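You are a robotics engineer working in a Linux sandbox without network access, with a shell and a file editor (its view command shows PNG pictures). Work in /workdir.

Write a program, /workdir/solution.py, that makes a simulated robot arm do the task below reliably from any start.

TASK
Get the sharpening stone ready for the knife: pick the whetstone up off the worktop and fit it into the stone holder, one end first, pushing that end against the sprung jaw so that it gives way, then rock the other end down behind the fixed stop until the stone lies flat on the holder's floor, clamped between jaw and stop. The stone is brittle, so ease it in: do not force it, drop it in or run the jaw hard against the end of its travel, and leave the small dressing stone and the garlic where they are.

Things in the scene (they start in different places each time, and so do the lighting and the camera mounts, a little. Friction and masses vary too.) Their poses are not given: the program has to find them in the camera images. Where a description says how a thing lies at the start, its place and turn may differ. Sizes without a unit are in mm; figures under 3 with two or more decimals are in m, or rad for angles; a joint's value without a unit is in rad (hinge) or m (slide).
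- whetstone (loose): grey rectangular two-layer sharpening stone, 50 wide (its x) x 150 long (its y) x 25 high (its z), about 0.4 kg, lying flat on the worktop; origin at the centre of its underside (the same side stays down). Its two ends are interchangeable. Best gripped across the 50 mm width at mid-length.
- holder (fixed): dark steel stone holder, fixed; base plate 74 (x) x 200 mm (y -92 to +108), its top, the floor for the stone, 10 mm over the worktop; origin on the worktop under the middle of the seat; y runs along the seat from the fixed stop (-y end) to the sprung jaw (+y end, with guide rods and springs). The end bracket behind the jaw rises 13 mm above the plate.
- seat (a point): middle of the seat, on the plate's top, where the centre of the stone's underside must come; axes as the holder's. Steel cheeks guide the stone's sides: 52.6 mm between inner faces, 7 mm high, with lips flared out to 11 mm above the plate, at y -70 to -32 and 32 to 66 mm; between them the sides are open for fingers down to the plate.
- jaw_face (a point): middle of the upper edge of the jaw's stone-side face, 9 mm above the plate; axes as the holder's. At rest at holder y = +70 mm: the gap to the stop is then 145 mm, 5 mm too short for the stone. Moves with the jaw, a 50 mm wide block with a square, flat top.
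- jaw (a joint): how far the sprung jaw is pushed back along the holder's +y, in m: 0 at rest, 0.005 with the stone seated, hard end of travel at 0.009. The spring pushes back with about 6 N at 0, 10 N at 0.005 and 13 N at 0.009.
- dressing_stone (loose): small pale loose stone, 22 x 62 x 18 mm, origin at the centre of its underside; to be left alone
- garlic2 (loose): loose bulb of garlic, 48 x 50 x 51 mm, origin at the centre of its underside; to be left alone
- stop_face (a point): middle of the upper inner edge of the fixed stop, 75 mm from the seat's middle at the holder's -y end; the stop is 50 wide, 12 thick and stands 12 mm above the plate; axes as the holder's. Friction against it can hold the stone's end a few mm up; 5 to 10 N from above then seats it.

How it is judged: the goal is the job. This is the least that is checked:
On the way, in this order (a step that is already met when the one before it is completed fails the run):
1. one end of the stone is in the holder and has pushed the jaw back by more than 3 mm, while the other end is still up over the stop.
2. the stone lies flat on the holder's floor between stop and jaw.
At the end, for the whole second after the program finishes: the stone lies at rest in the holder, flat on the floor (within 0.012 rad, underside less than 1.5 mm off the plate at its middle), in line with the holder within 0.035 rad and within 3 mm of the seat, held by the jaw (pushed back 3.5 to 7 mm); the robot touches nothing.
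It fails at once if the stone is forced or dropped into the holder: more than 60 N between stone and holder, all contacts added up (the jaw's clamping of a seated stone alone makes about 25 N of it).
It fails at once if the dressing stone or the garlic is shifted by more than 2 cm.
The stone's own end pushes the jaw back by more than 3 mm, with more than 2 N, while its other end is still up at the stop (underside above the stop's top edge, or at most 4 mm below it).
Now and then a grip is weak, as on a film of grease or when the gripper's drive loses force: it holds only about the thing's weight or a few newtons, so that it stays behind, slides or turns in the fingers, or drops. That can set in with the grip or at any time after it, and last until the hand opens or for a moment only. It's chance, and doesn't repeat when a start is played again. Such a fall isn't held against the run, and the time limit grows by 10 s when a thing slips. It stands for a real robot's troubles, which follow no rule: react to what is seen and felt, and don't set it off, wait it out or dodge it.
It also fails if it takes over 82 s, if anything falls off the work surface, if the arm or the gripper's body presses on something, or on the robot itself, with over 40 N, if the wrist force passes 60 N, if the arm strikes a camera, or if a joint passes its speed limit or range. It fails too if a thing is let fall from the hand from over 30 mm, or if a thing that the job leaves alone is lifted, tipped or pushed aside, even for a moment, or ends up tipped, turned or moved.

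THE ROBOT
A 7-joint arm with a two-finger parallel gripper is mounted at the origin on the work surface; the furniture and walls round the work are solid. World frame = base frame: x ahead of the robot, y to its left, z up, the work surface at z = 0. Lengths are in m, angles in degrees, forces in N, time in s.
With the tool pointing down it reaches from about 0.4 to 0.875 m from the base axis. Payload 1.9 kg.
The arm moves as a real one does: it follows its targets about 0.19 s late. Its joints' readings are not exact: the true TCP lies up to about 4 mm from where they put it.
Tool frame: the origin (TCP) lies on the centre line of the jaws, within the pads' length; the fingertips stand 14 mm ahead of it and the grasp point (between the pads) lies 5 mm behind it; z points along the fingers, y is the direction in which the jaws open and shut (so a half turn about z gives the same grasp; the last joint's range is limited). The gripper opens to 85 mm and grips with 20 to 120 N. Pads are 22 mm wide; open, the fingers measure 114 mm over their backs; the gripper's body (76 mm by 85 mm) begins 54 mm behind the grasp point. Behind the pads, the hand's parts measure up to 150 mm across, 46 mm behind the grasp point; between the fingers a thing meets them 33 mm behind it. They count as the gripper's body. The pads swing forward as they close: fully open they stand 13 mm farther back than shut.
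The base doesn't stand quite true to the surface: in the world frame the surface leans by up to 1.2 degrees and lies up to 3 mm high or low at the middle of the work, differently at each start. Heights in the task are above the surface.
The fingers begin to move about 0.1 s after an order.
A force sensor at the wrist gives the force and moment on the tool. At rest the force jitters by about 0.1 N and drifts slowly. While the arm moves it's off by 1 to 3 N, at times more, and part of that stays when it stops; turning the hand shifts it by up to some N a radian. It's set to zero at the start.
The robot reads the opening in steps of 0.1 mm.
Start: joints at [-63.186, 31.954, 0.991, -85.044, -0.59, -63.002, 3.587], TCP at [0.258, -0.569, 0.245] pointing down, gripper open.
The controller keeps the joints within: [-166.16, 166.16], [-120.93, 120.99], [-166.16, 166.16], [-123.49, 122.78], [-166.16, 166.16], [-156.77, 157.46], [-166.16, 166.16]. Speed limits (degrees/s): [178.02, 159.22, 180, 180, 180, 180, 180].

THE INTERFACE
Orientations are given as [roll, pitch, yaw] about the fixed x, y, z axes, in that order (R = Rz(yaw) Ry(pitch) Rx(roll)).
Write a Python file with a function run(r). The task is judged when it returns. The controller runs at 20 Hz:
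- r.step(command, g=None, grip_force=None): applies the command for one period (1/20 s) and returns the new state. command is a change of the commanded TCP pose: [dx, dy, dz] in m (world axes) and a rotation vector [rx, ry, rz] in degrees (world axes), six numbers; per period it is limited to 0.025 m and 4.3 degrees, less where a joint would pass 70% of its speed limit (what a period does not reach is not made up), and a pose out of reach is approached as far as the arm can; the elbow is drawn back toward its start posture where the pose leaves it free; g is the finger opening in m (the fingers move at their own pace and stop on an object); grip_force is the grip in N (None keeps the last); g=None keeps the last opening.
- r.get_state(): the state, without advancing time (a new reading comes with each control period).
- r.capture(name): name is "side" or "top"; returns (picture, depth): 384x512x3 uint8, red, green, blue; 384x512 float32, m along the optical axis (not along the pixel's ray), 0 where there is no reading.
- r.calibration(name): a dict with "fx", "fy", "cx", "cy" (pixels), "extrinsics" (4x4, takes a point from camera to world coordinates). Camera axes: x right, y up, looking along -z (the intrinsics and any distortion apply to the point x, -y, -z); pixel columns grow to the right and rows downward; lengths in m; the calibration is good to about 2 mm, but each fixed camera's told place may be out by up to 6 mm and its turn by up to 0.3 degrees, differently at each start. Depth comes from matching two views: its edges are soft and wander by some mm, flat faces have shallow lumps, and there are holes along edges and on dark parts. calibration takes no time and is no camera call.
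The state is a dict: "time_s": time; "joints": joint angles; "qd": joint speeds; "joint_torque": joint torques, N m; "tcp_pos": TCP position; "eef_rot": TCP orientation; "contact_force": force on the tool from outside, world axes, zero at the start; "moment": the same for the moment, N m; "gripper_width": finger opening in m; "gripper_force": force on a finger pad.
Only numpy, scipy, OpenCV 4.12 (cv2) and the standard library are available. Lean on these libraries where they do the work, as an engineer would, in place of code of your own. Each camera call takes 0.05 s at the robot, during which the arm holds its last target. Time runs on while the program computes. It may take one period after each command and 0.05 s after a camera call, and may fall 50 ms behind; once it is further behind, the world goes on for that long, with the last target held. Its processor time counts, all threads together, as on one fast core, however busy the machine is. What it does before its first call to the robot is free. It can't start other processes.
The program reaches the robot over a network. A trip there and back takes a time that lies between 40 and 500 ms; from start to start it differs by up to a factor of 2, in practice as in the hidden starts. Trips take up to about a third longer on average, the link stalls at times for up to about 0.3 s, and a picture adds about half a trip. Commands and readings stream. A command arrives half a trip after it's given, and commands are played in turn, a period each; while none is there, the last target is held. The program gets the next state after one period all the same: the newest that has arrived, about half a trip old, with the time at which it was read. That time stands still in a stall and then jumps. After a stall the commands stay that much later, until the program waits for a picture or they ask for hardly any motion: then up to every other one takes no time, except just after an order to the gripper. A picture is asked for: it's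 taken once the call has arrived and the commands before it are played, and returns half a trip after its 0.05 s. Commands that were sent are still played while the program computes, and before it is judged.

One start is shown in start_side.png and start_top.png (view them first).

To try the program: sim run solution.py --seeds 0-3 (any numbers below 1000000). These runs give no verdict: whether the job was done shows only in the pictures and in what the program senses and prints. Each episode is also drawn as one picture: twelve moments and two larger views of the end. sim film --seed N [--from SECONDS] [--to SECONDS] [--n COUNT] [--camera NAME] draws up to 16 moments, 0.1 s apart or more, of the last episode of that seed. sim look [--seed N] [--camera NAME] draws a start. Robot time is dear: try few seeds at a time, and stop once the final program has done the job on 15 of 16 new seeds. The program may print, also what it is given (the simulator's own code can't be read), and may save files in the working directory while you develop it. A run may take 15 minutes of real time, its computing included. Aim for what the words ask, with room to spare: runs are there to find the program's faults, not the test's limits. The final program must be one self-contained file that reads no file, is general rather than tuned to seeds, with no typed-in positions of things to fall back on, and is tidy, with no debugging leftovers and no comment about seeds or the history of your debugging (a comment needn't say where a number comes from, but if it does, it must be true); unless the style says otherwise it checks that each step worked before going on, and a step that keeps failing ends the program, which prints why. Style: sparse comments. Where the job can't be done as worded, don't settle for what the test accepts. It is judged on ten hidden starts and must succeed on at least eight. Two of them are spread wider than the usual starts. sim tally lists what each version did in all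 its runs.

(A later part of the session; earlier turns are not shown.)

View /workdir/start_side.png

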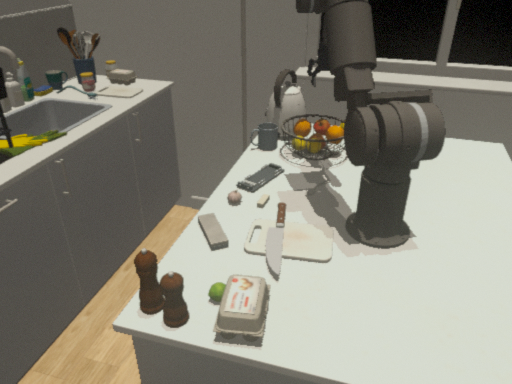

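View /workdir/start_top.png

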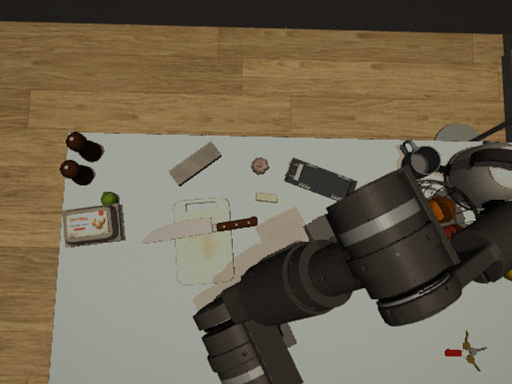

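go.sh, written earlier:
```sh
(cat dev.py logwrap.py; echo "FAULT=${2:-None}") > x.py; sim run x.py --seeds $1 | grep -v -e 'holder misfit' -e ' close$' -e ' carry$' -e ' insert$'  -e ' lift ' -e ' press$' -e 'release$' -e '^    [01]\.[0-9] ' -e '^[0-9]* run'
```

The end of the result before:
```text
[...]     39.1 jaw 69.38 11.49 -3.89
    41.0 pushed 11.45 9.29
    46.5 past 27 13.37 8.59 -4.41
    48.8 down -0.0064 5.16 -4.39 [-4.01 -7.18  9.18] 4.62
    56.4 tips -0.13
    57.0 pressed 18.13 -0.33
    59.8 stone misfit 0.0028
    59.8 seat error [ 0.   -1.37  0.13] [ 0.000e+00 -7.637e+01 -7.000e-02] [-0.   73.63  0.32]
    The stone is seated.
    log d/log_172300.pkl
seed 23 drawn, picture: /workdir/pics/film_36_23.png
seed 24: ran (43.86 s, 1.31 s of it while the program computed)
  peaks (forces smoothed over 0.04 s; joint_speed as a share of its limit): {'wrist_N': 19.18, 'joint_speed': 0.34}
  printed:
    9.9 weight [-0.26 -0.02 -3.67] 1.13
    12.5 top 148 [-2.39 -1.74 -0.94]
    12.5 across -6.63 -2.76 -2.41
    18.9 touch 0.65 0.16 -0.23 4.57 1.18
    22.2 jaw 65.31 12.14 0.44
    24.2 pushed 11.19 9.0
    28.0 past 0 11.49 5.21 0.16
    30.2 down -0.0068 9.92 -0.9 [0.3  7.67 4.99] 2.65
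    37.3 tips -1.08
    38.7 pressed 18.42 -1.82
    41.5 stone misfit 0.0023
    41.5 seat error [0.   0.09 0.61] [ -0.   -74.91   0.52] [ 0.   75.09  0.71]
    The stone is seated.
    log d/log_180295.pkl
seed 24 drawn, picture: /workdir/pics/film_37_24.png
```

```bash
cd /workdir && cat dev.py
```

```bash
cd /workdir && cat go.sh logwrap.py; ls; sim tally
```

```text
"""Pick up the whetstone and ease it into its spring-jaw holder, jaw end first."""
import cv2
import numpy as np
from scipy.ndimage import map_coordinates
from scipy.optimize import minimize
from scipy.spatial.transform import Rotation

cv2.setNumThreads(1)

MM = 0.001
PERIOD = 0.05
LAG = 6  # periods from a command to its effect in the readings
TIME_LIMIT = 82.0
ATTEMPTS = 6


def box(x0, x1, y0, y1, z0, z1):
    return np.array([[x0, y0, z0], [x1, y1, z1]]) * MM


STONE = box(-25, 25, -75, 75, 0, 25)
HAND = [box(-62, -25, -18, 18, 0, 60), box(25, 62, -18, 18, 0, 60), box(-75, 75, -42, 42, 50, 300)]
PLATE = box(-37, 37, -92, 108, 0, 10)
STOP = box(-25, 25, -87, -75, 10, 22)
JAW = box(-25, 25, 70, 84, 10, 19)
BRACKET = box(-30, 30, 100, 108, 10, 23)
CHEEKS = [box(*x, *y, 10, 20) for x in ((-33, -27), (27, 33)) for y in ((-70, -32), (32, 66))]
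HOLDER = [PLATE, STOP, JAW, BRACKET] + CHEEKS
HALF_WIDTH, HALF_LENGTH, THICKNESS = STONE[1]
FLOOR = PLATE[1, 2]
NOSE = np.array([0, HALF_LENGTH, 8 * MM])  # where the stone's leading end meets the jaw
JAW_SEATED, JAW_PUSH = 5.2 * MM, 6.8 * MM  # the jaw's travel ends at 9 mm
TILT = np.radians(15.5)

SENSOR_BEHIND_TCP = 0.178
TIPS_AHEAD_OF_TCP = 14 * MM
GRASP_HEIGHT = 18 * MM  # TCP over the stone's underside
OPENING = 76 * MM
GRIP, LOOSE_GRIP = 70.0, 20.0
CARRY_HEIGHT, TRAVEL_HEIGHT = 0.095, 0.32

WORK_CENTRE = np.array([0.45, 0.0, 0.0])
CELL = 3 * MM
MAP_X = np.arange(0.15, 0.75, CELL)
MAP_Y = np.arange(-0.6, 0.6, CELL)


class Failure(Exception):
    """A step did not work."""


# ---------------------------------------------------------------- geometry

def pose(xyz=(0, 0, 0), rotvec=(0, 0, 0)):
    T = np.eye(4)
    T[:3, :3] = Rotation.from_rotvec(rotvec).as_matrix()
    T[:3, 3] = xyz
    return T


def apply(T, points):
    return np.asarray(points) @ T[:3, :3].T + T[:3, 3]


def inv(T):
    return np.linalg.inv(T)


def rotvec_of(T):
    return Rotation.from_matrix(T[:3, :3]).as_rotvec()


def half_turn(T):
    return T @ pose(rotvec=(0, 0, np.pi))


def raised(T, height):
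    return pose((0, 0, height)) @ T


def tool_down(xyz, yaw):
    return pose(xyz, (0, 0, yaw)) @ pose(rotvec=(np.pi, 0, 0))


def heading(T):
    return np.arctan2(T[1, 0], T[0, 0])


def azimuth(T):
    return np.arctan2(T[1, 3], T[0, 3])


def wrist_turn(tool):
    return (heading(tool) - azimuth(tool) + np.pi) % (2 * np.pi) - np.pi


def to_polar(tool):
    """Radius, azimuth, height, wrist turn and lean: blending these swings round the base."""
    lean = rotvec_of(tool @ inv(tool_down((0, 0, 0), heading(tool))))
    return np.r_[np.hypot(*tool[:2, 3]), azimuth(tool), tool[2, 3], wrist_turn(tool), lean]


def from_polar(q):
    T = pose(rotvec=q[4:]) @ tool_down((0, 0, 0), q[1] + q[3])
    T[:3, 3] = q[0] * np.cos(q[1]), q[0] * np.sin(q[1]), q[2]
    return T


def beyond(value, threshold):
    return value - np.clip(value, -threshold, threshold)


def fit_plane(points, tolerances):
    """Robust fit of z = a x + b y + c; returns the plane as a pose over the origin."""
    A = np.c_[points[:, :2], np.ones(len(points))]
    keep = np.ones(len(points), bool)
    for tolerance in tolerances:
        coef = np.linalg.lstsq(A[keep], points[keep, 2], rcond=None)[0]
        keep = np.abs(A @ coef - points[:, 2]) < tolerance
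    return pose((0, 0, coef[2]), (np.arctan(coef[1]), -np.arctan(coef[0]), 0))


def hidden(points, eye, boxes):
    """Which points have one of the boxes between them and the eye."""
    rays = eye - points
    rays /= np.linalg.norm(rays, axis=1, keepdims=True)
    blocked = np.zeros(len(points), bool)
    for b in boxes:
        t = (b[:, None, :] - points) / (rays + 1e-12)
        blocked |= t.max(0).min(1) > np.maximum(t.min(0).max(1), 0) + 0.2 * MM
    return blocked


# ---------------------------------------------------------------- vision

class View:
    """Several frames from one camera, averaged."""

    def __init__(self, r, name, frames, camera_pose=None):
        self.cal = r.calibration(name)
        self.pose = np.array(self.cal["extrinsics"]) if camera_pose is None else camera_pose
        images, depths = map(np.array, zip(*(r.capture(name) for _ in range(frames))))
        self.image = images.mean(0, dtype=np.float32)
        self.depth = depths.sum(0) / np.maximum((depths > 0).sum(0), 1)

    def points(self):
        c = self.cal
        v, u = np.nonzero(self.depth > 0)
        d = self.depth[v, u]
        return apply(self.pose, np.c_[(u - c["cx"]) / c["fx"] * d, (c["cy"] - v) / c["fy"] * d, -d])

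    def project(self, points):
        c = self.cal
        p = apply(inv(self.pose), points)
        return np.stack([c["cx"] - c["fx"] * p[..., 0] / p[..., 2],
                         c["cy"] + c["fy"] * p[..., 1] / p[..., 2]], -1)

    def worktop(self):
        p = self.points()[::3] - WORK_CENTRE
        p = p[(np.abs(p) < (0.45, 0.6, 0.03)).all(1)]
        return pose(WORK_CENTRE) @ fit_plane(p, np.array([12, 8, 5, 4, 4]) * MM)

    def top_face(self, T):
        """The plane seen over the middle of a stone-sized footprint at T, in T's frame."""
        p = apply(inv(T), self.points())
        return fit_plane(p[(np.abs(p) < (15 * MM, 62 * MM, 0.1)).all(1)], np.array([10, 6, 5]) * MM)

    def height_map(self):
        """Heights on the map grid; cells that are not seen count as bare worktop."""
        p = self.points()
        ij = np.rint((p[:, :2] - (MAP_X[0], MAP_Y[0])) / CELL).astype(int)
        shape = (len(MAP_X), len(MAP_Y))
        ok = ((ij >= 0) & (ij < shape)).all(1) & (p[:, 2] > -0.02) & (p[:, 2] < 0.2)
        cells = np.ravel_multi_index(ij[ok].T, shape)
        total, count = (
            cv2.GaussianBlur(np.bincount(cells, w, np.prod(shape)).reshape(shape), (0, 0), 0.7)
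            for w in (p[ok, 2], np.ones(len(cells))))
        return np.where(count > 0.03, total / np.maximum(count, 0.03), 0)


def footprint(stone, margin):
    cells = np.stack(np.meshgrid(MAP_X, MAP_Y, stone[2, 3], indexing="ij"), -1)[:, :, 0]
    return (np.abs(apply(inv(stone), cells)[..., :2]) < STONE[1, :2] + margin).all(-1)


def match_shape(heights, boxes, turn):
    """Planar pose at which the boxes best explain the height map, and the rms misfit."""
    lo, hi = boxes[0][0, :2] - 12 * MM, boxes[0][1, :2] + 12 * MM
    half = int(np.hypot(*np.maximum(-lo, hi)) / CELL) + 1
    grid = np.stack(np.mgrid[-half:half + 1, -half:half + 1], -1) * CELL
    image = np.pad(np.clip(heights / MM, -5, 45).astype(np.float32), half)
    least, best = np.inf, None
    for yaw in np.radians(np.arange(0, turn, 5)):
        local = grid @ pose(rotvec=(0, 0, yaw))[:2, :2]
        model = np.zeros(grid.shape[:2], np.float32)
        for b in boxes:
            model[((local > b[0, :2]) & (local < b[1, :2])).all(-1)] = b[1, 2] / MM
        model = cv2.GaussianBlur(model, (0, 0), 1.0)
        mask = ((local > lo) & (local < hi)).all(-1).astype(np.float32)
        cost, _, (j, i), _ = cv2.minMaxLoc(cv2.matchTemplate(image, model, cv2.TM_SQDIFF, mask=mask) / mask.sum())
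        if cost < least:
            least, best = cost, pose((MAP_X[i], MAP_Y[j], 0), (0, 0, yaw))
    return best, np.sqrt(max(least, 0)) * MM


def visible_edges(boxes, occluders, eye):
    """Short pieces of the boxes' edges that the eye sees, as (piece, sample, xyz)."""
    pieces = []
    for b in boxes:
        for axis in range(3):
            count = max(1, round((b[1, axis] - b[0, axis]) / (15 * MM)))
            along = np.linspace(*b[:, axis], 6 * count + 2)[1:-1]
            for i, j in np.ndindex(2, 2):
                line = np.empty((len(along), 3))
                line[:, axis], line[:, axis - 1], line[:, axis - 2] = along, b[i, axis - 1], b[j, axis - 2]
                pieces.extend(line.reshape(count, 6, 3))
    pieces = np.array(pieces)
    return pieces[~hidden(pieces.reshape(-1, 3), eye, occluders).reshape(-1, 6).any(1)]


def fit_edges(view, start, boxes, occluders, steps, reach):
    """Refine x, y and optionally yaw so that the boxes' edges lie on the picture's edges.

    steps gives the search step for each of these, reach the number of steps to either side.
    """
    zoom = 4
    pieces = visible_edges(boxes, occluders, apply(inv(start), view.pose[:3, 3]))
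    uv = view.project(apply(start, pieces))
    corner = np.maximum(uv.min((0, 1)).astype(int) - 12, 0)
    end = uv.max((0, 1)).astype(int) + 12
    crop = view.image[corner[1]:end[1], corner[0]:end[0]].mean(-1)
    crop = cv2.resize(crop, None, fx=zoom, fy=zoom, interpolation=cv2.INTER_CUBIC)
    gradients = [cv2.Sobel(crop, cv2.CV_32F, *order) for order in ((1, 0), (0, 1))]
    along = uv[:, -1] - uv[:, 0]
    length = np.linalg.norm(along, axis=1)
    tangent = along / length[:, None]

    def moved(x):
        dx, dy, yaw = np.pad(x * steps, (0, 3 - len(x)))
        return start @ pose((dx, dy, 0), (0, 0, yaw))

    def cost(x):
        u, v = ((view.project(apply(moved(x), pieces)) - corner + 0.5) * zoom - 0.5).T
        gu, gv = (map_coordinates(g, (v, u), order=1).mean(0) for g in gradients)
        contrast = np.abs(gu * tangent[:, 1] - gv * tangent[:, 0])
        return -np.average(np.sqrt(contrast + 3), weights=length)

    x = min(np.array(list(np.ndindex(*(2 * n + 1 for n in reach))), float) - reach, key=cost)
    simplex = np.vstack([x, x + 0.5 * np.eye(len(x))])
    return moved(minimize(cost, x, method="Nelder-Mead",
                          options={"initial_simplex": simplex, "xatol": 0.03, "fatol": 1.0}).x)


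def locate_stone(top, heights, tolerance):
    stone, misfit = match_shape(heights, [STONE], 180)
    mark('stone misfit', misfit)
    if misfit > tolerance:
        raise Failure("the stone is not to be seen lying on its broad face")
    face = top.top_face(stone)
    if face[2, 3] > THICKNESS + 3 * MM:  # it lies on something
        pitch, roll, _ = rotvec_of(face)
        roll *= abs(roll) > np.radians(6)
        stone = stone @ pose(face[:3, 3], (pitch, roll, 0)) @ pose((0, 0, -THICKNESS))
    return fit_edges(top, stone, [STONE], [STONE], (2 * MM, 2 * MM, 0.025), (2, 2, 2))


class Scene:
    """World poses of the seat and the stone. The views work in the worktop's frame."""

    def __init__(self, r):
        self.r = r
        top, side = View(r, "top", 3), View(r, "side", 2)
        planes = [top.worktop(), side.worktop()]
        for view, plane in zip((top, side), planes):
            view.pose = pose(WORK_CENTRE) @ inv(plane) @ view.pose

        heights = top.height_map()
        holder, misfit = match_shape(heights, HOLDER, 360)
        mark('holder misfit', misfit)
        if misfit > 5 * MM:
            raise Failure("the holder is not to be seen")
        outline = [PLATE, STOP, JAW]
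        holder = fit_edges(top, holder, outline, HOLDER, (2 * MM, 2 * MM, 0.02), (2, 2, 2))
        stone = locate_stone(top, heights, 7 * MM)
        self.background = np.where(footprint(stone, 10 * MM), 0, heights)
        floor = top.top_face(raised(holder, FLOOR))
        self.floor_error = pose(floor[:3, 3], rotvec_of(floor) * (1, 0, 0))

        # Each camera's told place is a little out: meet in the middle.
        from_side = fit_edges(side, holder, outline, HOLDER, (2 * MM, 2 * MM), (11, 11))
        half_way = pose((from_side - holder)[:3, 3] / 2)
        height = np.clip(np.mean([p[2, 3] for p in planes]), -3 * MM, 3 * MM)
        lean = np.mean([rotvec_of(p) for p in planes], 0)
        self.to_world = pose(WORK_CENTRE + (0, 0, height), lean) @ pose(-WORK_CENTRE) @ half_way
        self.top_pose, self.side_pose = top.pose, inv(half_way @ half_way) @ side.pose
        self.seat = self.to_world @ raised(holder, FLOOR)
        self.stone = self.to_world @ stone
        self.seat_felt = False
        mark('scene', np.eye(4), self.seat, self.stone, self.to_world, self.side_pose)

    def recalibrate(self, offset):
        """Shift the seat and all that the cameras place from now on."""
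        self.to_world, self.seat = pose(offset) @ self.to_world, pose(offset) @ self.seat

    def find_stone(self):
        top = View(self.r, "top", 3, self.top_pose)
        new = np.minimum(top.height_map() - self.background, THICKNESS)
        self.stone = self.to_world @ locate_stone(top, new, 10 * MM)
        T = inv(self.seat) @ self.stone
        if np.linalg.norm(T[:2, 3]) > 40 * MM:
            return
        T = inv(self.floor_error) @ (T if T[1, 1] > 0 else half_turn(T))  # the depth's lumps stay put
        pitch, roll, yaw = rotvec_of(T)
        if abs(T[0, 3]) < 9 * MM and T[2, 3] < 8.5 * MM and max(abs(roll), abs(yaw)) < np.radians(5):
            T = pose((0, *T[1:3, 3]), (pitch, 0, 0))  # between the cheeks, so in line with them
        self.stone = self.seat @ T

    def sight_held_stone(self, expected):
        """Check the stone's place in the hand, and use it to take out the cameras' error at the seat."""
        side = View(self.r, "side", 2, self.side_pose)
        stone = inv(self.to_world) @ expected
        mark('held', stone, side.pose, self.seat)
        p = apply(inv(stone), side.points()) - (0, 0, THICKNESS)
        p = p[(np.abs(p) < (45 * MM, 60 * MM, 20 * MM)).all(1) & (np.abs(p[:, 1]) > 15 * MM)]
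        heights = p[np.abs(p[:, 0]) < 16 * MM, 2]
        mark('top', len(heights), np.percentile(heights, (25, 50, 75)) * 1e3 if len(heights) else 0)
        if len(heights) < 15 or abs(np.median(heights)) > 11 * MM:
            raise Failure("the stone has slid in the fingers")
        face = p[np.abs(p[:, 2] - np.percentile(heights, 50, method="nearest")) < 5 * MM]
        start = stone @ pose((np.mean(np.percentile(face[:, 0], (5, 95))), 0, 0))
        found = fit_edges(side, start, [STONE], [STONE] + HAND, (1.5 * MM, 3 * MM), (4, 5))

        # The picture says little along the line of sight: keep only what lies across it.
        across = np.cross((side.pose - stone)[:3, 3], (0, 0, 1))
        across /= np.linalg.norm(across)
        mark('across', (inv(stone) @ start)[0, 3] * 1e3, *((found - stone)[:3, 3] @ across * across @ self.seat[:3, :2] * 1e3))
        if not self.seat_felt:
            self.recalibrate(across * ((stone - found)[:3, 3] @ across))

    def stone_is_in(self, rear_height):
        """Whether the stone lies between stop and jaw, its end at the stop no higher than this."""
        T = inv(self.seat) @ self.stone
        rear, front = sorted(apply(T, [(0, -HALF_LENGTH, 0), (0, HALF_LENGTH, 0)]), key=lambda p: p[1])
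        mark('seat error', T[:3, 3] * 1e3, rear * 1e3, front * 1e3)
        return np.abs([rear[0], front[0], T[1, 3], front[2]]).max() < 5.5 * MM and abs(rear[2]) < rear_height


# ---------------------------------------------------------------- motion

class Arm:
    def __init__(self, r):
        self.r = r
        self.state = r.get_state()
        self.target = self.tool()
        self.rest = self.wrench()
        self.stalled = False
        self.backlog = 0
        self.holding = False

    def tool(self):
        turn = Rotation.from_euler("xyz", self.state["eef_rot"], degrees=True)
< truncated lines 362-432 >
...opening):
        """Open slowly: a grip that lets go at once jolts the stone against what it lies on."""
        for g in np.arange(self.state["gripper_width"], opening, 0.15 * MM):
            self.step(opening=g)

    def release(self):
        """Let go and lift the fingers clear."""
        if self.holding:
            self.holding = False
            self.step(self.tool())
            self.ease_grip(2 * HALF_WIDTH + 0.5 * MM)
        self.wait(0.4, OPENING)
        self.move(raised(self.target, 0.035), speed=0.08)

    def stand_aside(self):
        """Rise and swing to the left, out of the top camera's view of what was under the hand."""
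        q = to_polar(self.target)
        over = np.r_[q[:2], TRAVEL_HEIGHT, q[3], 0, 0, 0]
        aside = np.r_[0.55, max(q[1] + np.radians(65), np.radians(45)), TRAVEL_HEIGHT, q[3], 0, 0, 0]
        self.move(from_polar(over), from_polar(aside))


class Insertion:
    """Steers the held stone's nose in the seat's frame, by the measured pose and wrench.

    The joints stick for some mm whenever they reverse under load. The stone therefore goes in
    steeply and is rocked down all the while it slides forward, so that the wrist moves one way.
    """

    def __init__(self, arm, seat, grip, level_rest, tilted_rest):
        self.arm, self.seat = arm, seat
        self.tool_in_nose = pose(-NOSE) @ grip
        self.rests = level_rest, tilted_rest
        self.goal = self.nose(arm.target)
        self.history = [self.goal.copy()] * LAG
        self.trim = np.zeros(6)
        self.jaw = None  # the nose's y at which it met the jaw
        self.sense()

    def nose(self, tool):
        T = inv(self.seat) @ tool @ inv(self.tool_in_nose)
        return np.r_[T[:3, 3], rotvec_of(T)]

    def sense(self):
        tool = self.arm.tool()
        self.at = self.nose(tool)
        self.tilt, self.tilt_goal = -np.degrees([self.at[3], self.goal[3]])
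        level, tilted = self.rests
        wrench = self.arm.wrench() - level - (level - tilted) * self.at[3] / TILT
        self.force, moment = wrench.reshape(2, 3) @ self.seat[:3, :3]
        sensor = apply(inv(self.seat) @ tool, (0, 0, -SENSOR_BEHIND_TCP))
        moment = moment + np.cross(sensor - self.at[:3], self.force)
        self.push = -self.force[1]
        self.rear = -moment[0] / (2 * HALF_LENGTH)  # upward forces at the two ends
        self.front = self.force[2] - self.rear
        self.sideways = self.force[0] + moment[1] / HALF_WIDTH  # points away from a cheek that is touched
        self.twist = moment[2] - HALF_LENGTH * self.force[0]
        trace(self.goal, self.at, self.trim, self.force, self.rear, self.front, self.sideways, self.twist)

    def step(self, forward=0.0, up=0.0, rock=0.0):
        """One period at the given rates (mm/s, degrees/s), giving way to the cheeks."""
        dt = self.arm.dt()
        self.goal[1:4] += dt * np.array([forward * MM, up * MM, np.radians(rock)])
        self.history.append(self.goal.copy())
        gain = 0.4 if self.jaw is None else np.array([0.5, 1.5, 1.2, 1.2, 0.7, 0.5])
        rate = gain * (self.history[-LAG] - self.at)
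        rate[0] += np.clip(0.7 * beyond(self.force[0], 1.5), -6, 6) * MM
        rate[2] += 0.4 * max(self.force[2] - 12, 0) * MM
        rate[5] += np.radians(0.5 * beyond(self.twist, 0.3))
        limit = np.array([10 * MM, 5 * MM, 4 * MM, 0.01, 0.01, 0.02])
        self.trim = np.clip(self.trim + dt * rate, -limit, limit)
        q = self.goal + self.trim
        self.arm.step(self.seat @ pose(q[:3], q[3:]) @ self.tool_in_nose)
        self.sense()
        if np.linalg.norm(self.force) > 32:
            raise Failure("the stone is jammed")

    def feel(self):
        """Mean lateral force, upward force, its share at the rear and sideways cue over a short pause."""
        felt = []
        for _ in range(4):
            self.step()
            felt.append((self.force[0], self.force[2], self.rear, self.sideways))
        return np.mean(felt, 0)

    def rocking(self, rate):
        """The rate, slowed as the rear end meets something."""
        return rate * np.clip(1 - beyond(self.rear, 2) / 5, 0, 1)

    def riding(self):
        """Upward rate that keeps the nose off the floor; the jaw's friction does not count."""
        return np.clip(0.4 * (self.front - 3 - 0.45 * self.push), 0, 2)

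    def touch_floor(self):
        """Lower the nose between the cheeks, stepping aside from whatever is met before the floor."""
        for _ in range(8):
            while self.force[2] - 0.3 * abs(self.force[0]) < 1.7:
                if self.at[2] < NOSE[2] - 7 * MM:
                    raise Failure("the holder's floor is not felt")
                self.step(up=-4, rock=-0.1)
            x, y, z = self.at[:3]
            z += max(self.force[2] - 2, 0) / 6 * MM  # the hand yields about this much
            self.goal[2] = z
            across, load, rear, sideways = self.feel()
            mark('touch', (z - NOSE[2]) * 1e3, x * 1e3, across, load, sideways)
            if load < 1.5:
                self.goal[0] = self.at[0]
                continue
            if rear > 0.5 + 0.25 * load:
                raise Failure("the stone has swivelled in the fingers")
            on_flare = abs(across) > 0.45 * load
            if z - NOSE[2] < (2 * MM if on_flare else 5.5 * MM):
                self.goal[0], self.goal[2] = self.at[0] + np.clip(0.3 * across, -1, 1) * MM, z + 1.5 * MM
                return
            if on_flare:
                self.goal[0] = x + np.sign(across) * 2 * MM
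            elif abs(sideways) > 0.45 * load:  # on top of a lip
                self.goal[:3] = x + np.sign(sideways) * 4 * MM, y - 1 * MM, z + 0.5 * MM
            elif y > 53 * MM:  # on top of the jaw
                self.goal[1:3] = y - 7 * MM, z + 0.5 * MM
            else:
                break
            for _ in range(25):
                self.step()
                if self.force[2] < 1.5 and np.linalg.norm(self.at[:2] - self.goal[:2]) < 1.5 * MM:
                    break
        raise Failure("the stone's end does not get down between the cheeks")

    def push_jaw(self):
        def advance(forward, up):
            self.step(forward, up, self.rocking(1.5) * (self.tilt_goal > 6.5))

        for i in range(40):
            if self.force[2] < 3.5:
                break
            advance(0, 1.0 * (i > 12))
        while self.push - 0.35 * (max(self.force[2], 0) + abs(self.force[0])) < 3:
            if self.goal[1] > 85 * MM:
                raise Failure("the jaw is not felt")
            advance(5, self.riding())
        self.jaw = self.at[1] + 0.2 * MM
        mark('jaw', self.jaw * 1e3, self.tilt, self.at[0] * 1e3)
        while self.goal[1] < self.jaw + JAW_PUSH and self.push < 15:
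            advance(4, self.riding())
        for _ in range(20):
            if self.at[1] > self.jaw + JAW_PUSH - 0.8 * MM or self.push > 15:
                break
            advance(0, self.riding())
        mark('pushed', self.push, self.tilt)
        if self.push < 7.5:
            raise Failure("the stone slides in the fingers instead of pushing the jaw")

    def rock_past_stop(self):
        blocked = 0
        while self.tilt > 2.5:
            if self.push < 4.5:
                raise Failure("the jaw has pushed the stone back in the fingers")
            blocked += self.rear > 3
            if blocked > 60 or self.tilt_goal < 0:
                raise Failure("the stone's end does not go down behind the stop")
            if self.push - 0.5 * max(self.rear, 0) > 14.5:  # the jaw is at the end of its travel
                forward = -2.0
            else:
                on_stop = self.rear - abs(self.force[0]) > 2.5
                forward = 1.5 * (on_stop and self.goal[1] < self.jaw + JAW_PUSH + 1.3 * MM)
            self.step(forward, self.riding(), self.rocking(np.interp(self.tilt_goal, (5, 7), (1.5, 2.4))))
        mark('past', blocked, self.push, (self.at[1] - self.jaw) * 1e3, self.at[0] * 1e3)

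    def lay_flat(self):
        """Rock on down to the floor while letting the jaw bring the stone up against the stop."""
        def ease(rock):
            slack = self.tilt < 1.5 and self.goal[1] > self.jaw + JAW_SEATED and self.push > 7
            self.step(-2.5 * slack, 0, rock)

        for _ in range(130):
            landed = self.tilt < 1.2 and self.rear - 0.3 * abs(self.force[0]) > 2.5
            if landed or self.force[2] > 14 or self.tilt_goal < -3:
                break
            ease(self.rocking(np.interp(self.tilt_goal, (1, 2.2), (0.8, 1.5))))
        self.goal[3] = self.at[3]
        for _ in range(15):
            if self.push < 7 or self.at[1] < self.jaw + JAW_SEATED + 0.7 * MM:
                break
            ease(0)
        mark('down', self.tilt, (self.at[1] - self.jaw) * 1e3, self.at[0] * 1e3, self.force, self.rear)

    def back_off(self):
        """Go back until the spring's load is off the hand."""
        for _ in range(40):
            if self.push < 3:
                break
            self.step(forward=-5)


# ---------------------------------------------------------------- the job

def pick(arm, scene):
    """Grip the stone and lift it; returns the tool's pose in the stone's frame, +y being the leading end."""
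    grip = tool_down((0, 0, GRASP_HEIGHT), np.pi / 2)
    grip = min((grip, half_turn(grip)), key=lambda g: abs(wrist_turn(scene.seat @ g)))
    ends = [s for s in (scene.stone, half_turn(scene.stone)) if abs(wrist_turn(s @ grip)) < np.radians(130)]
    stone = min(ends, key=lambda s: abs(wrist_turn(s @ grip) - wrist_turn(scene.seat @ grip)))
    tool = stone @ grip
    arm.move(raised(tool, TRAVEL_HEIGHT - tool[2, 3]), tool @ pose((0, 0, -0.04)), opening=OPENING)
    arm.settle()
    arm.move(tool, speed=0.1)
    arm.wait(0.3)

    # The pads swing forward as they close, so the firm grip waits until the stone hangs in them.
    mark('close')
    for opening in np.linspace(OPENING, 44 * MM, 14):
        arm.step(opening=opening, grip=LOOSE_GRIP)
    arm.wait(0.3, 0.0)
    if abs(arm.state["gripper_width"] - 2 * HALF_WIDTH) > 4 * MM:
        raise Failure("the fingers have not closed on the stone's width")
    grip[2, 3] = (inv(stone) @ arm.tool())[2, 3]
    mark('lift', grip[2, 3] * 1e3, arm.state["gripper_width"] * 1e3)
    if not arm.creep(lambda: arm.bearing() < -1.5, 0.012, 0.014):
        raise Failure("the stone stays behind")
    arm.holding = True
    arm.wait(0.2, grip=GRIP)
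    arm.move(raised(tool, CARRY_HEIGHT - tool[2, 3]), speed=0.17)
    load = arm.wait(0.55) - arm.rest
    arm.rest = arm.rest + load
    if load[2] > -2:
        raise Failure("the stone's weight is not felt")

    # The weight's moment tells how far from mid-length the grip is.
    R = stone[:3, :3]
    force, moment = load.reshape(2, 3) @ R
    lever = SENSOR_BEHIND_TCP + grip[2, 3] - THICKNESS / 2
    grip[1, 3] = (lever * load[2] * R[2, 1] - moment[0]) / force[2]
    mark('weight', force, grip[1, 3] * 1e3)
    scene.recalibrate(-0.5 * grip[1, 3] * R[:, 1])
    if abs(grip[1, 3]) > 17 * MM:
        raise Failure("the grip is too far from the stone's middle")
    return grip


def carry(arm, scene, grip):
    """Bring the stone over the seat, sight it, and tilt it ready to go in."""
    def holding_at(height, tilt):
        return scene.seat @ pose((0, 57 * MM, height + NOSE[2]), (-tilt, 0, 0)) @ pose(-NOSE) @ grip

    mark('carry')
    arm.move(holding_at(0.065, 0))
    level_rest = arm.settle()
    scene.sight_held_stone(arm.tool() @ inv(grip))
    arm.move(holding_at(0.035, TILT + 0.03))
    arm.move(holding_at(0.016, TILT), speed=0.05)
    return Insertion(arm, scene.seat, grip, level_rest, arm.settle())


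def set_down(arm, floor):
    """Lower the stone, free to swivel in a loose grip, until both its ends are borne."""
    def borne():
        force, moment = (arm.wrench() - arm.rest).reshape(2, 3) @ arm.tool()[:3, :3]
        rocking = moment[1] - SENSOR_BEHIND_TCP * force[0]
        return -force[2] - abs(rocking) / HALF_LENGTH > 3 or arm.bearing() > 16

    mark('set down')
    arm.step(grip=LOOSE_GRIP)
    arm.ease_grip(2 * HALF_WIDTH - 0.4 * MM)
    height = arm.target[2, 3] - GRASP_HEIGHT - floor
    if not arm.creep(lambda: arm.bearing() > 10, -0.025, height - 0.027):
        arm.creep(borne, -0.0035, min(height, 0.027) + 0.004)


def fit(arm, scene):
    """One attempt from picking the stone up to letting it go; a failed one puts it down first."""
    insertion = None
    floor = scene.stone[2, 3]
    try:
        grip = pick(arm, scene)
        floor = scene.seat[2, 3]
        insertion = carry(arm, scene, grip)
        mark('insert')
        insertion.touch_floor()
        scene.recalibrate(insertion.goal[0] * scene.seat[:3, 0])
        scene.seat_felt = True
        insertion.push_jaw()
        insertion.rock_past_stop()
        insertion.lay_flat()
    except Failure:
        mark('FAIL')
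        if arm.holding and insertion:
            insertion.back_off()
        if arm.holding:
            set_down(arm, floor)
        raise
    finally:
        mark('release')
        arm.release()


def press(arm, scene):
    """Seat the stone with the shut fingertips."""
    tool = scene.seat @ tool_down((0, -3 * MM, THICKNESS + TIPS_AHEAD_OF_TCP), np.pi / 2)
    tool = min((tool, half_turn(tool)), key=lambda T: abs(wrist_turn(T) - wrist_turn(arm.target)))
    mark('press')
    arm.step(opening=0.0, grip=LOOSE_GRIP)
    arm.move(raised(tool, max(0.022, arm.target[2, 3] - tool[2, 3])), raised(tool, 0.016))
    arm.move(raised(tool, 0.008), speed=0.025)
    arm.settle()
    if not arm.creep(lambda: arm.bearing() > 1.5, -0.0026, 0.02):
        raise Failure("the fingertips do not find the stone")
    mark('tips', (arm.tool()[2, 3] - tool[2, 3]) * 1e3)
    arm.wait(0.3)
    if not arm.creep(lambda: arm.bearing() > 14, -0.0009, 0.008):
        raise Failure("the stone gives no resistance")
    arm.wait(0.3)
    mark('pressed', arm.bearing(), (arm.tool()[2, 3] - tool[2, 3]) * 1e3)


def seat_stone(r):
    arm = Arm(r)
    arm.move(pose((0, 0, TRAVEL_HEIGHT - arm.target[2, 3]), (0, 0, -0.33)) @ arm.target)
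    scene = Scene(r)
    for _ in range(ATTEMPTS):
        try:
            if not scene.stone_is_in(9 * MM):
                fit(arm, scene)
            press(arm, scene)
            pressed = True
        except Failure as failure:
            print(f"Looking again: {failure}.")
            pressed = False
        if pressed and arm.state["time_s"] > TIME_LIMIT - 7:
            arm.move(raised(arm.target, 0.04))
            return "The stone is pressed home; no time is left for a last look."
        arm.stand_aside()
        scene.find_stone()
        if pressed and scene.stone_is_in(4 * MM):
            return "The stone is seated."
    raise Failure(f"the stone is not seated after {ATTEMPTS} attempts")


def run(r):
    try:
        print(seat_stone(r))
    except Failure as failure:
        print(f"Giving up: {failure}.")
```

```text
(cat dev.py logwrap.py; echo "FAULT=${2:-None}") > x.py; sim run x.py --seeds $1 | grep -v -e 'holder misfit' -e ' close$' -e ' carry$' -e ' insert$'  -e ' lift ' -e ' press$' -e 'release$' -e '^    [01]\.[0-9] ' -e '^[0-9]* run'


import pickle as _pk, time as _tm, traceback as _tb
_LOG={'st':[],'cap':[],'mark':[],'cal':{},'tr':[]}
def mark(name,*v):
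    _LOG['mark'].append((len(_LOG['st']),len(_LOG['cap']),name,v))
    if name not in('scene','held'): print('%.1f'%(_LOG['st'][-1]['time_s'] if _LOG['st'] else 0),name,*[np.round(x,2 if np.max(np.abs(x))>.05 else 4) for x in v])
def trace(*v): _LOG['tr'].append(np.r_[_LOG['st'][-1]['time_s'],np.hstack(v)])
class _Rec:
    def __init__(s,r): s.r=r
    def step(s,c,g=None,grip_force=None):
        if FAULT and not _LOG.get('over'):
            m=[k[0] for k in _LOG['mark'] if k[2]==FAULT[0]]
            n=len(_LOG['st'])-m[0]-FAULT[1] if m else -1
            if n>=0:
                if g is not None and g>FAULT[2]: _LOG['over']=1
                elif n>=FAULT[3]: _LOG['over']=1; g=0.0
                else: g=FAULT[2]
        x=s.r.step(c,g,grip_force); _LOG['st'].append(dict(x,cmd=np.array(c),g=g)); return x
    def get_state(s): return s.r.get_state()
    def calibration(s,n): _LOG['cal'][n]=s.r.calibration(n); return _LOG['cal'][n]
    def capture(s,n):
        x=s.r.capture(n); _LOG['cap'].append((n,len(_LOG['st']),x)); return x
_run=run
def run(r):
    try: _run(_Rec(r))
    except Exception: print(_tb.format_exc())
    finally:
        f='d/log_%s.pkl'%str(round(_LOG['cal']['top']['extrinsics'][0][3]*1e6)); print('log',f)
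        _pk.dump(_LOG,open(f,'wb'))
a1.py
a2.py
a3.py
a4.py
a5.py
a6.py
a7.py
a8.py
a9.py
b1.py
b2.py
b3.py
b4.py
b5.py
b6.py
b7.py
cap.py
d
dev.py
e1.py
e2.py
e3.py
go.sh
logwrap.py
m.png
m2.png
m3.png
p1.py
p1b.py
p2.py
pics
pk.py
pl.py
sm.py
start_side.png
start_top.png
t1.py
tr.py
v.py
v2.py
v3.py
x.py
versions 1-5: 9 runs
version 6, x.py: 4 runs, on seeds 2-5; peak wrist force 18 N, highest fall 0 mm, largest shift of a thing to be left alone 0 mm
version 7, x.py: 6 runs, on seeds 6-11; peak wrist force 39 N, highest fall 0 mm, largest shift of a thing to be left alone 0 mm
version 8, x.py: 6 runs, on seeds 6,8-9,11-13; peak wrist force 23 N, highest fall 0 mm, largest shift of a thing to be left alone 0 mm
version 9, x.py: 1 runs, on seeds 14; peak wrist force 17 N, highest fall 29 mm, largest shift of a thing to be left alone 0 mm
version 10, x.py: 1 runs, on seeds 15; peak wrist force 20 N, highest fall 0 mm, largest shift of a thing to be left alone 0 mm
version 11, x.py: 1 runs, on seeds 16; peak wrist force 18 N, highest fall 24 mm, largest shift of a thing to be left alone 0 mm
version 12, x.py: 1 runs, on seeds 17; peak wrist force 16 N, highest fall 0 mm, largest shift of a thing to be left alone 0 mm
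version 13, x.py: 1 runs, on seeds 1; peak wrist force 1 N, highest fall 0 mm, largest shift of a thing to be left alone 0 mm
version 14, x.py: 4 runs, on seeds 18-21; peak wrist force 24 N, highest fall 0 mm, largest shift of a thing to be left alone 0 mm
version 15, x.py: 1 runs, on seeds 22; peak wrist force 32 N, highest fall 64 mm, largest shift of a thing to be left alone 0 mm
version 16, x.py: 1 runs, on seeds 23; peak wrist force 23 N, highest fall 32 mm, largest shift of a thing to be left alone 0 mm
version 17, x.py: 1 runs, on seeds 24; peak wrist force 19 N, highest fall 0 mm, largest shift of a thing to be left alone 0 mm
The program as it stands hasn't run.
```

```bash
cd /workdir && sed -n 355,440p dev.py; cat tr.py; python3 tr.py d/log_172300.pkl 38 50
```

View /workdir/m2.png

```text
        self.rest = self.wrench()
        self.stalled = False
        self.backlog = 0
        self.holding = False

    def tool(self):
        turn = Rotation.from_euler("xyz", self.state["eef_rot"], degrees=True)
        return pose(self.state["tcp_pos"], turn.as_rotvec())

    def wrench(self):
        return np.r_[self.state["contact_force"], self.state["moment"]]

    def bearing(self):
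        """Upward force on the tool, over the resting one."""
        return (self.wrench() - self.rest)[2]

    def step(self, target=None, opening=None, grip=None):
        target = self.target if target is None else target
        command = np.r_[(target - self.target)[:3, 3], np.degrees(rotvec_of(target @ inv(self.target)))]
        before = self.state["time_s"]
        self.state, self.target = self.r.step(command, opening, grip), target
        stale = self.state["time_s"] == before
        self.stalled = stale or self.backlog > 0
        self.backlog = min(self.backlog + 1, 8) if stale else max(self.backlog - 1, 0)
        if self.holding and self.state["gripper_width"] < 44 * MM:
            self.holding = False
            raise Failure("the stone has left the fingers")

    def dt(self):
        """Time by which a guarded move may advance: none while the link stalls or catches up."""
        return 0.0 if self.stalled else PERIOD

    def wait(self, seconds, opening=None, grip=None):
        """Hold still; returns the mean wrench over the last readings."""
        readings = []
        while len(readings) < round(seconds / PERIOD):
            self.step(None, opening, grip)
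            if not self.stalled:
                readings.append(self.wrench())
        return np.mean(readings[-5:], 0)

    def move(self, *waypoints, speed=0.45, opening=None):
        """Smooth move past the waypoints; each leg starts as the one before it slows down."""
        turn_rate, acceleration = 1.25, 1.5
        nodes = np.array([to_polar(T) for T in (self.target, *waypoints)])
        legs = np.diff(nodes, axis=0)
        radii = np.maximum(nodes[1:, 0], nodes[:-1, 0])
        length = np.linalg.norm([legs[:, 0], legs[:, 1] * radii, legs[:, 2]], axis=0)
        turn = np.hypot(legs[:, 1] + legs[:, 3], np.linalg.norm(legs[:, 4:], axis=1))
        spans = np.max([1.5 * length / speed, 1.5 * turn / turn_rate, np.sqrt(6 * length / acceleration)], 0)
        spans = np.maximum(spans, 0.3)
        starts = np.r_[0, np.cumsum(spans[:-1] - 0.35 * np.minimum(spans[1:], spans[:-1]))]
        for t in np.arange(PERIOD, starts[-1] + spans[-1] + PERIOD, PERIOD):
            u = np.clip((t - starts) / spans, 0, 1)
            self.step(from_polar(nodes[0] + u * u * (3 - 2 * u) @ legs), opening)

    def settle(self):
        """Wait in free space for the arm to arrive, and note the resting wrench."""
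        for _ in range(3):
            for pause in (0.5, 0.25, 0.25, 0.25):
                self.rest = self.wait(pause)
                if np.linalg.norm((self.tool() - self.target)[:3, 3]) < 3 * MM:
                    return self.rest
            goal, self.target = self.target, self.tool()  # the controller has left some motion out
            mark('resync', goal[:3, 3] - self.target[:3, 3])
            self.move(goal, speed=0.1)
        raise Failure("the arm cannot reach its target")

    def creep(self, done, rate, distance):
        """Go straight up or down until done; False if the distance is used up first."""
        while not done():
            if distance <= 0:
                return False
            distance -= abs(rate) * self.dt()
            self.step(raised(self.target, rate * self.dt()))
        return True

    def ease_grip(self, opening):
        """Open slowly: a grip that lets go at once jolts the stone against what it lies on."""
        for g in np.arange(self.state["gripper_width"], opening, 0.15 * MM):
            self.step(opening=g)

    def release(self):
        """Let go and lift the fingers clear."""
        if self.holding:
            self.holding = False
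from pl import *
L,A=load(sys.argv[1]); T=np.array(L['tr']); 
if len(sys.argv)>2: T=T[(T[:,0]>float(sys.argv[2]))&(T[:,0]<float(sys.argv[3]))]
t=T[:,0]; g,a,tr=T[:,1:7],T[:,7:13],T[:,13:19]; ts=A['time_s']
plot([('F',T[:,19:22]),('rear front sideways',T[:,22:25]),('Mz nose',T[:,25])]+[('xyz'[i]+' at goal cmd',np.c_[a[:,i],g[:,i],g[:,i]+tr[:,i]]*1e3) for i in range(3)]+[('tilt',-np.degrees(np.c_[a[:,3],g[:,3]])),('roll yaw',np.degrees(a[:,4:]))],[(ts[min(x[0],len(ts)-1)],x[2]) for x in L['mark'] if t[0]<=ts[min(x[0],len(ts)-1)]<=t[-1]],t,'m2.png',1400,170)
```

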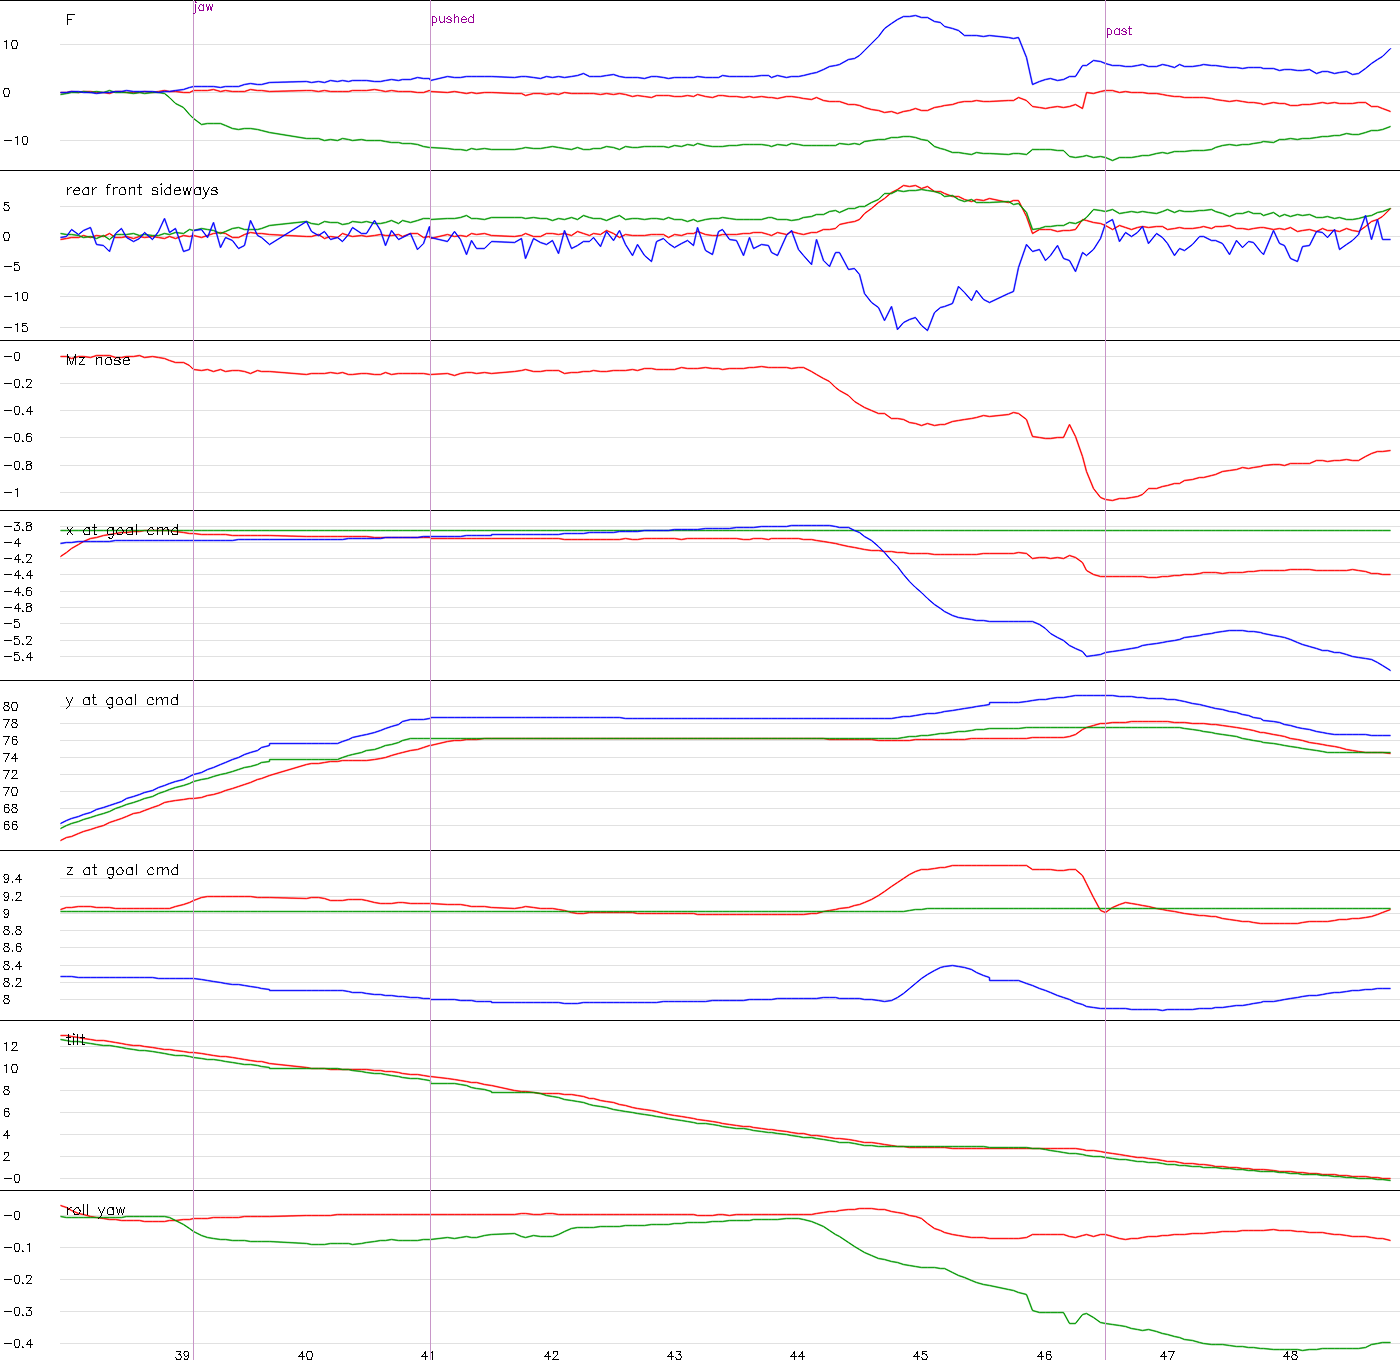

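```bash
cd /workdir && sed -i 's/JAW_PUSH + 1.3 \* MM/JAW_PUSH + 0.9 * MM/' dev.py && python3 - <<'E'
import pickle,glob,os,numpy as np
for f in sorted(glob.glob('d/log_*.pkl'),key=os.path.getmtime)[-16:]:
    L=pickle.load(open(f,'rb'))
    for m in L['mark']:
        if m[2]=='set down':
            i=m[0]; j=[k[0] for k in L['mark'] if k[2]=='release' and k[0]>=i][0]
            s=L['st'][i:j]
            print(f,round(s[0]['time_s'],1),len(s),[(round(x['gripper_width']*1e3,1),round(float(x['gripper_force']),1),round(x['tcp_pos'][2]*1e3)) for x in s[::max(1,len(s)//8)]])
E
```

```text
d/log_162397.pkl 46.9 1 [(50.0, 2.7, 35)]
d/log_173728.pkl 25.0 29 [(48.4, 61.7, 37), (48.4, 61.3, 36), (48.4, 61.2, 36), (49.2, 34.6, 36), (49.6, 18.0, 36), (49.6, 17.8, 36), (49.6, 17.9, 35), (49.6, 18.0, 35), (49.6, 18.0, 34), (49.6, 18.0, 34)]
d/log_173728.pkl 50.0 4 [(50.0, 1.9, 42), (50.0, 1.0, 41), (50.0, 1.0, 41), (50.0, 2.3, 41)]
d/log_189755.pkl 27.4 1 [(50.0, 1.2, 36)]
d/log_172300.pkl 14.6 1 [(9.0, 0.0, 98)]
```

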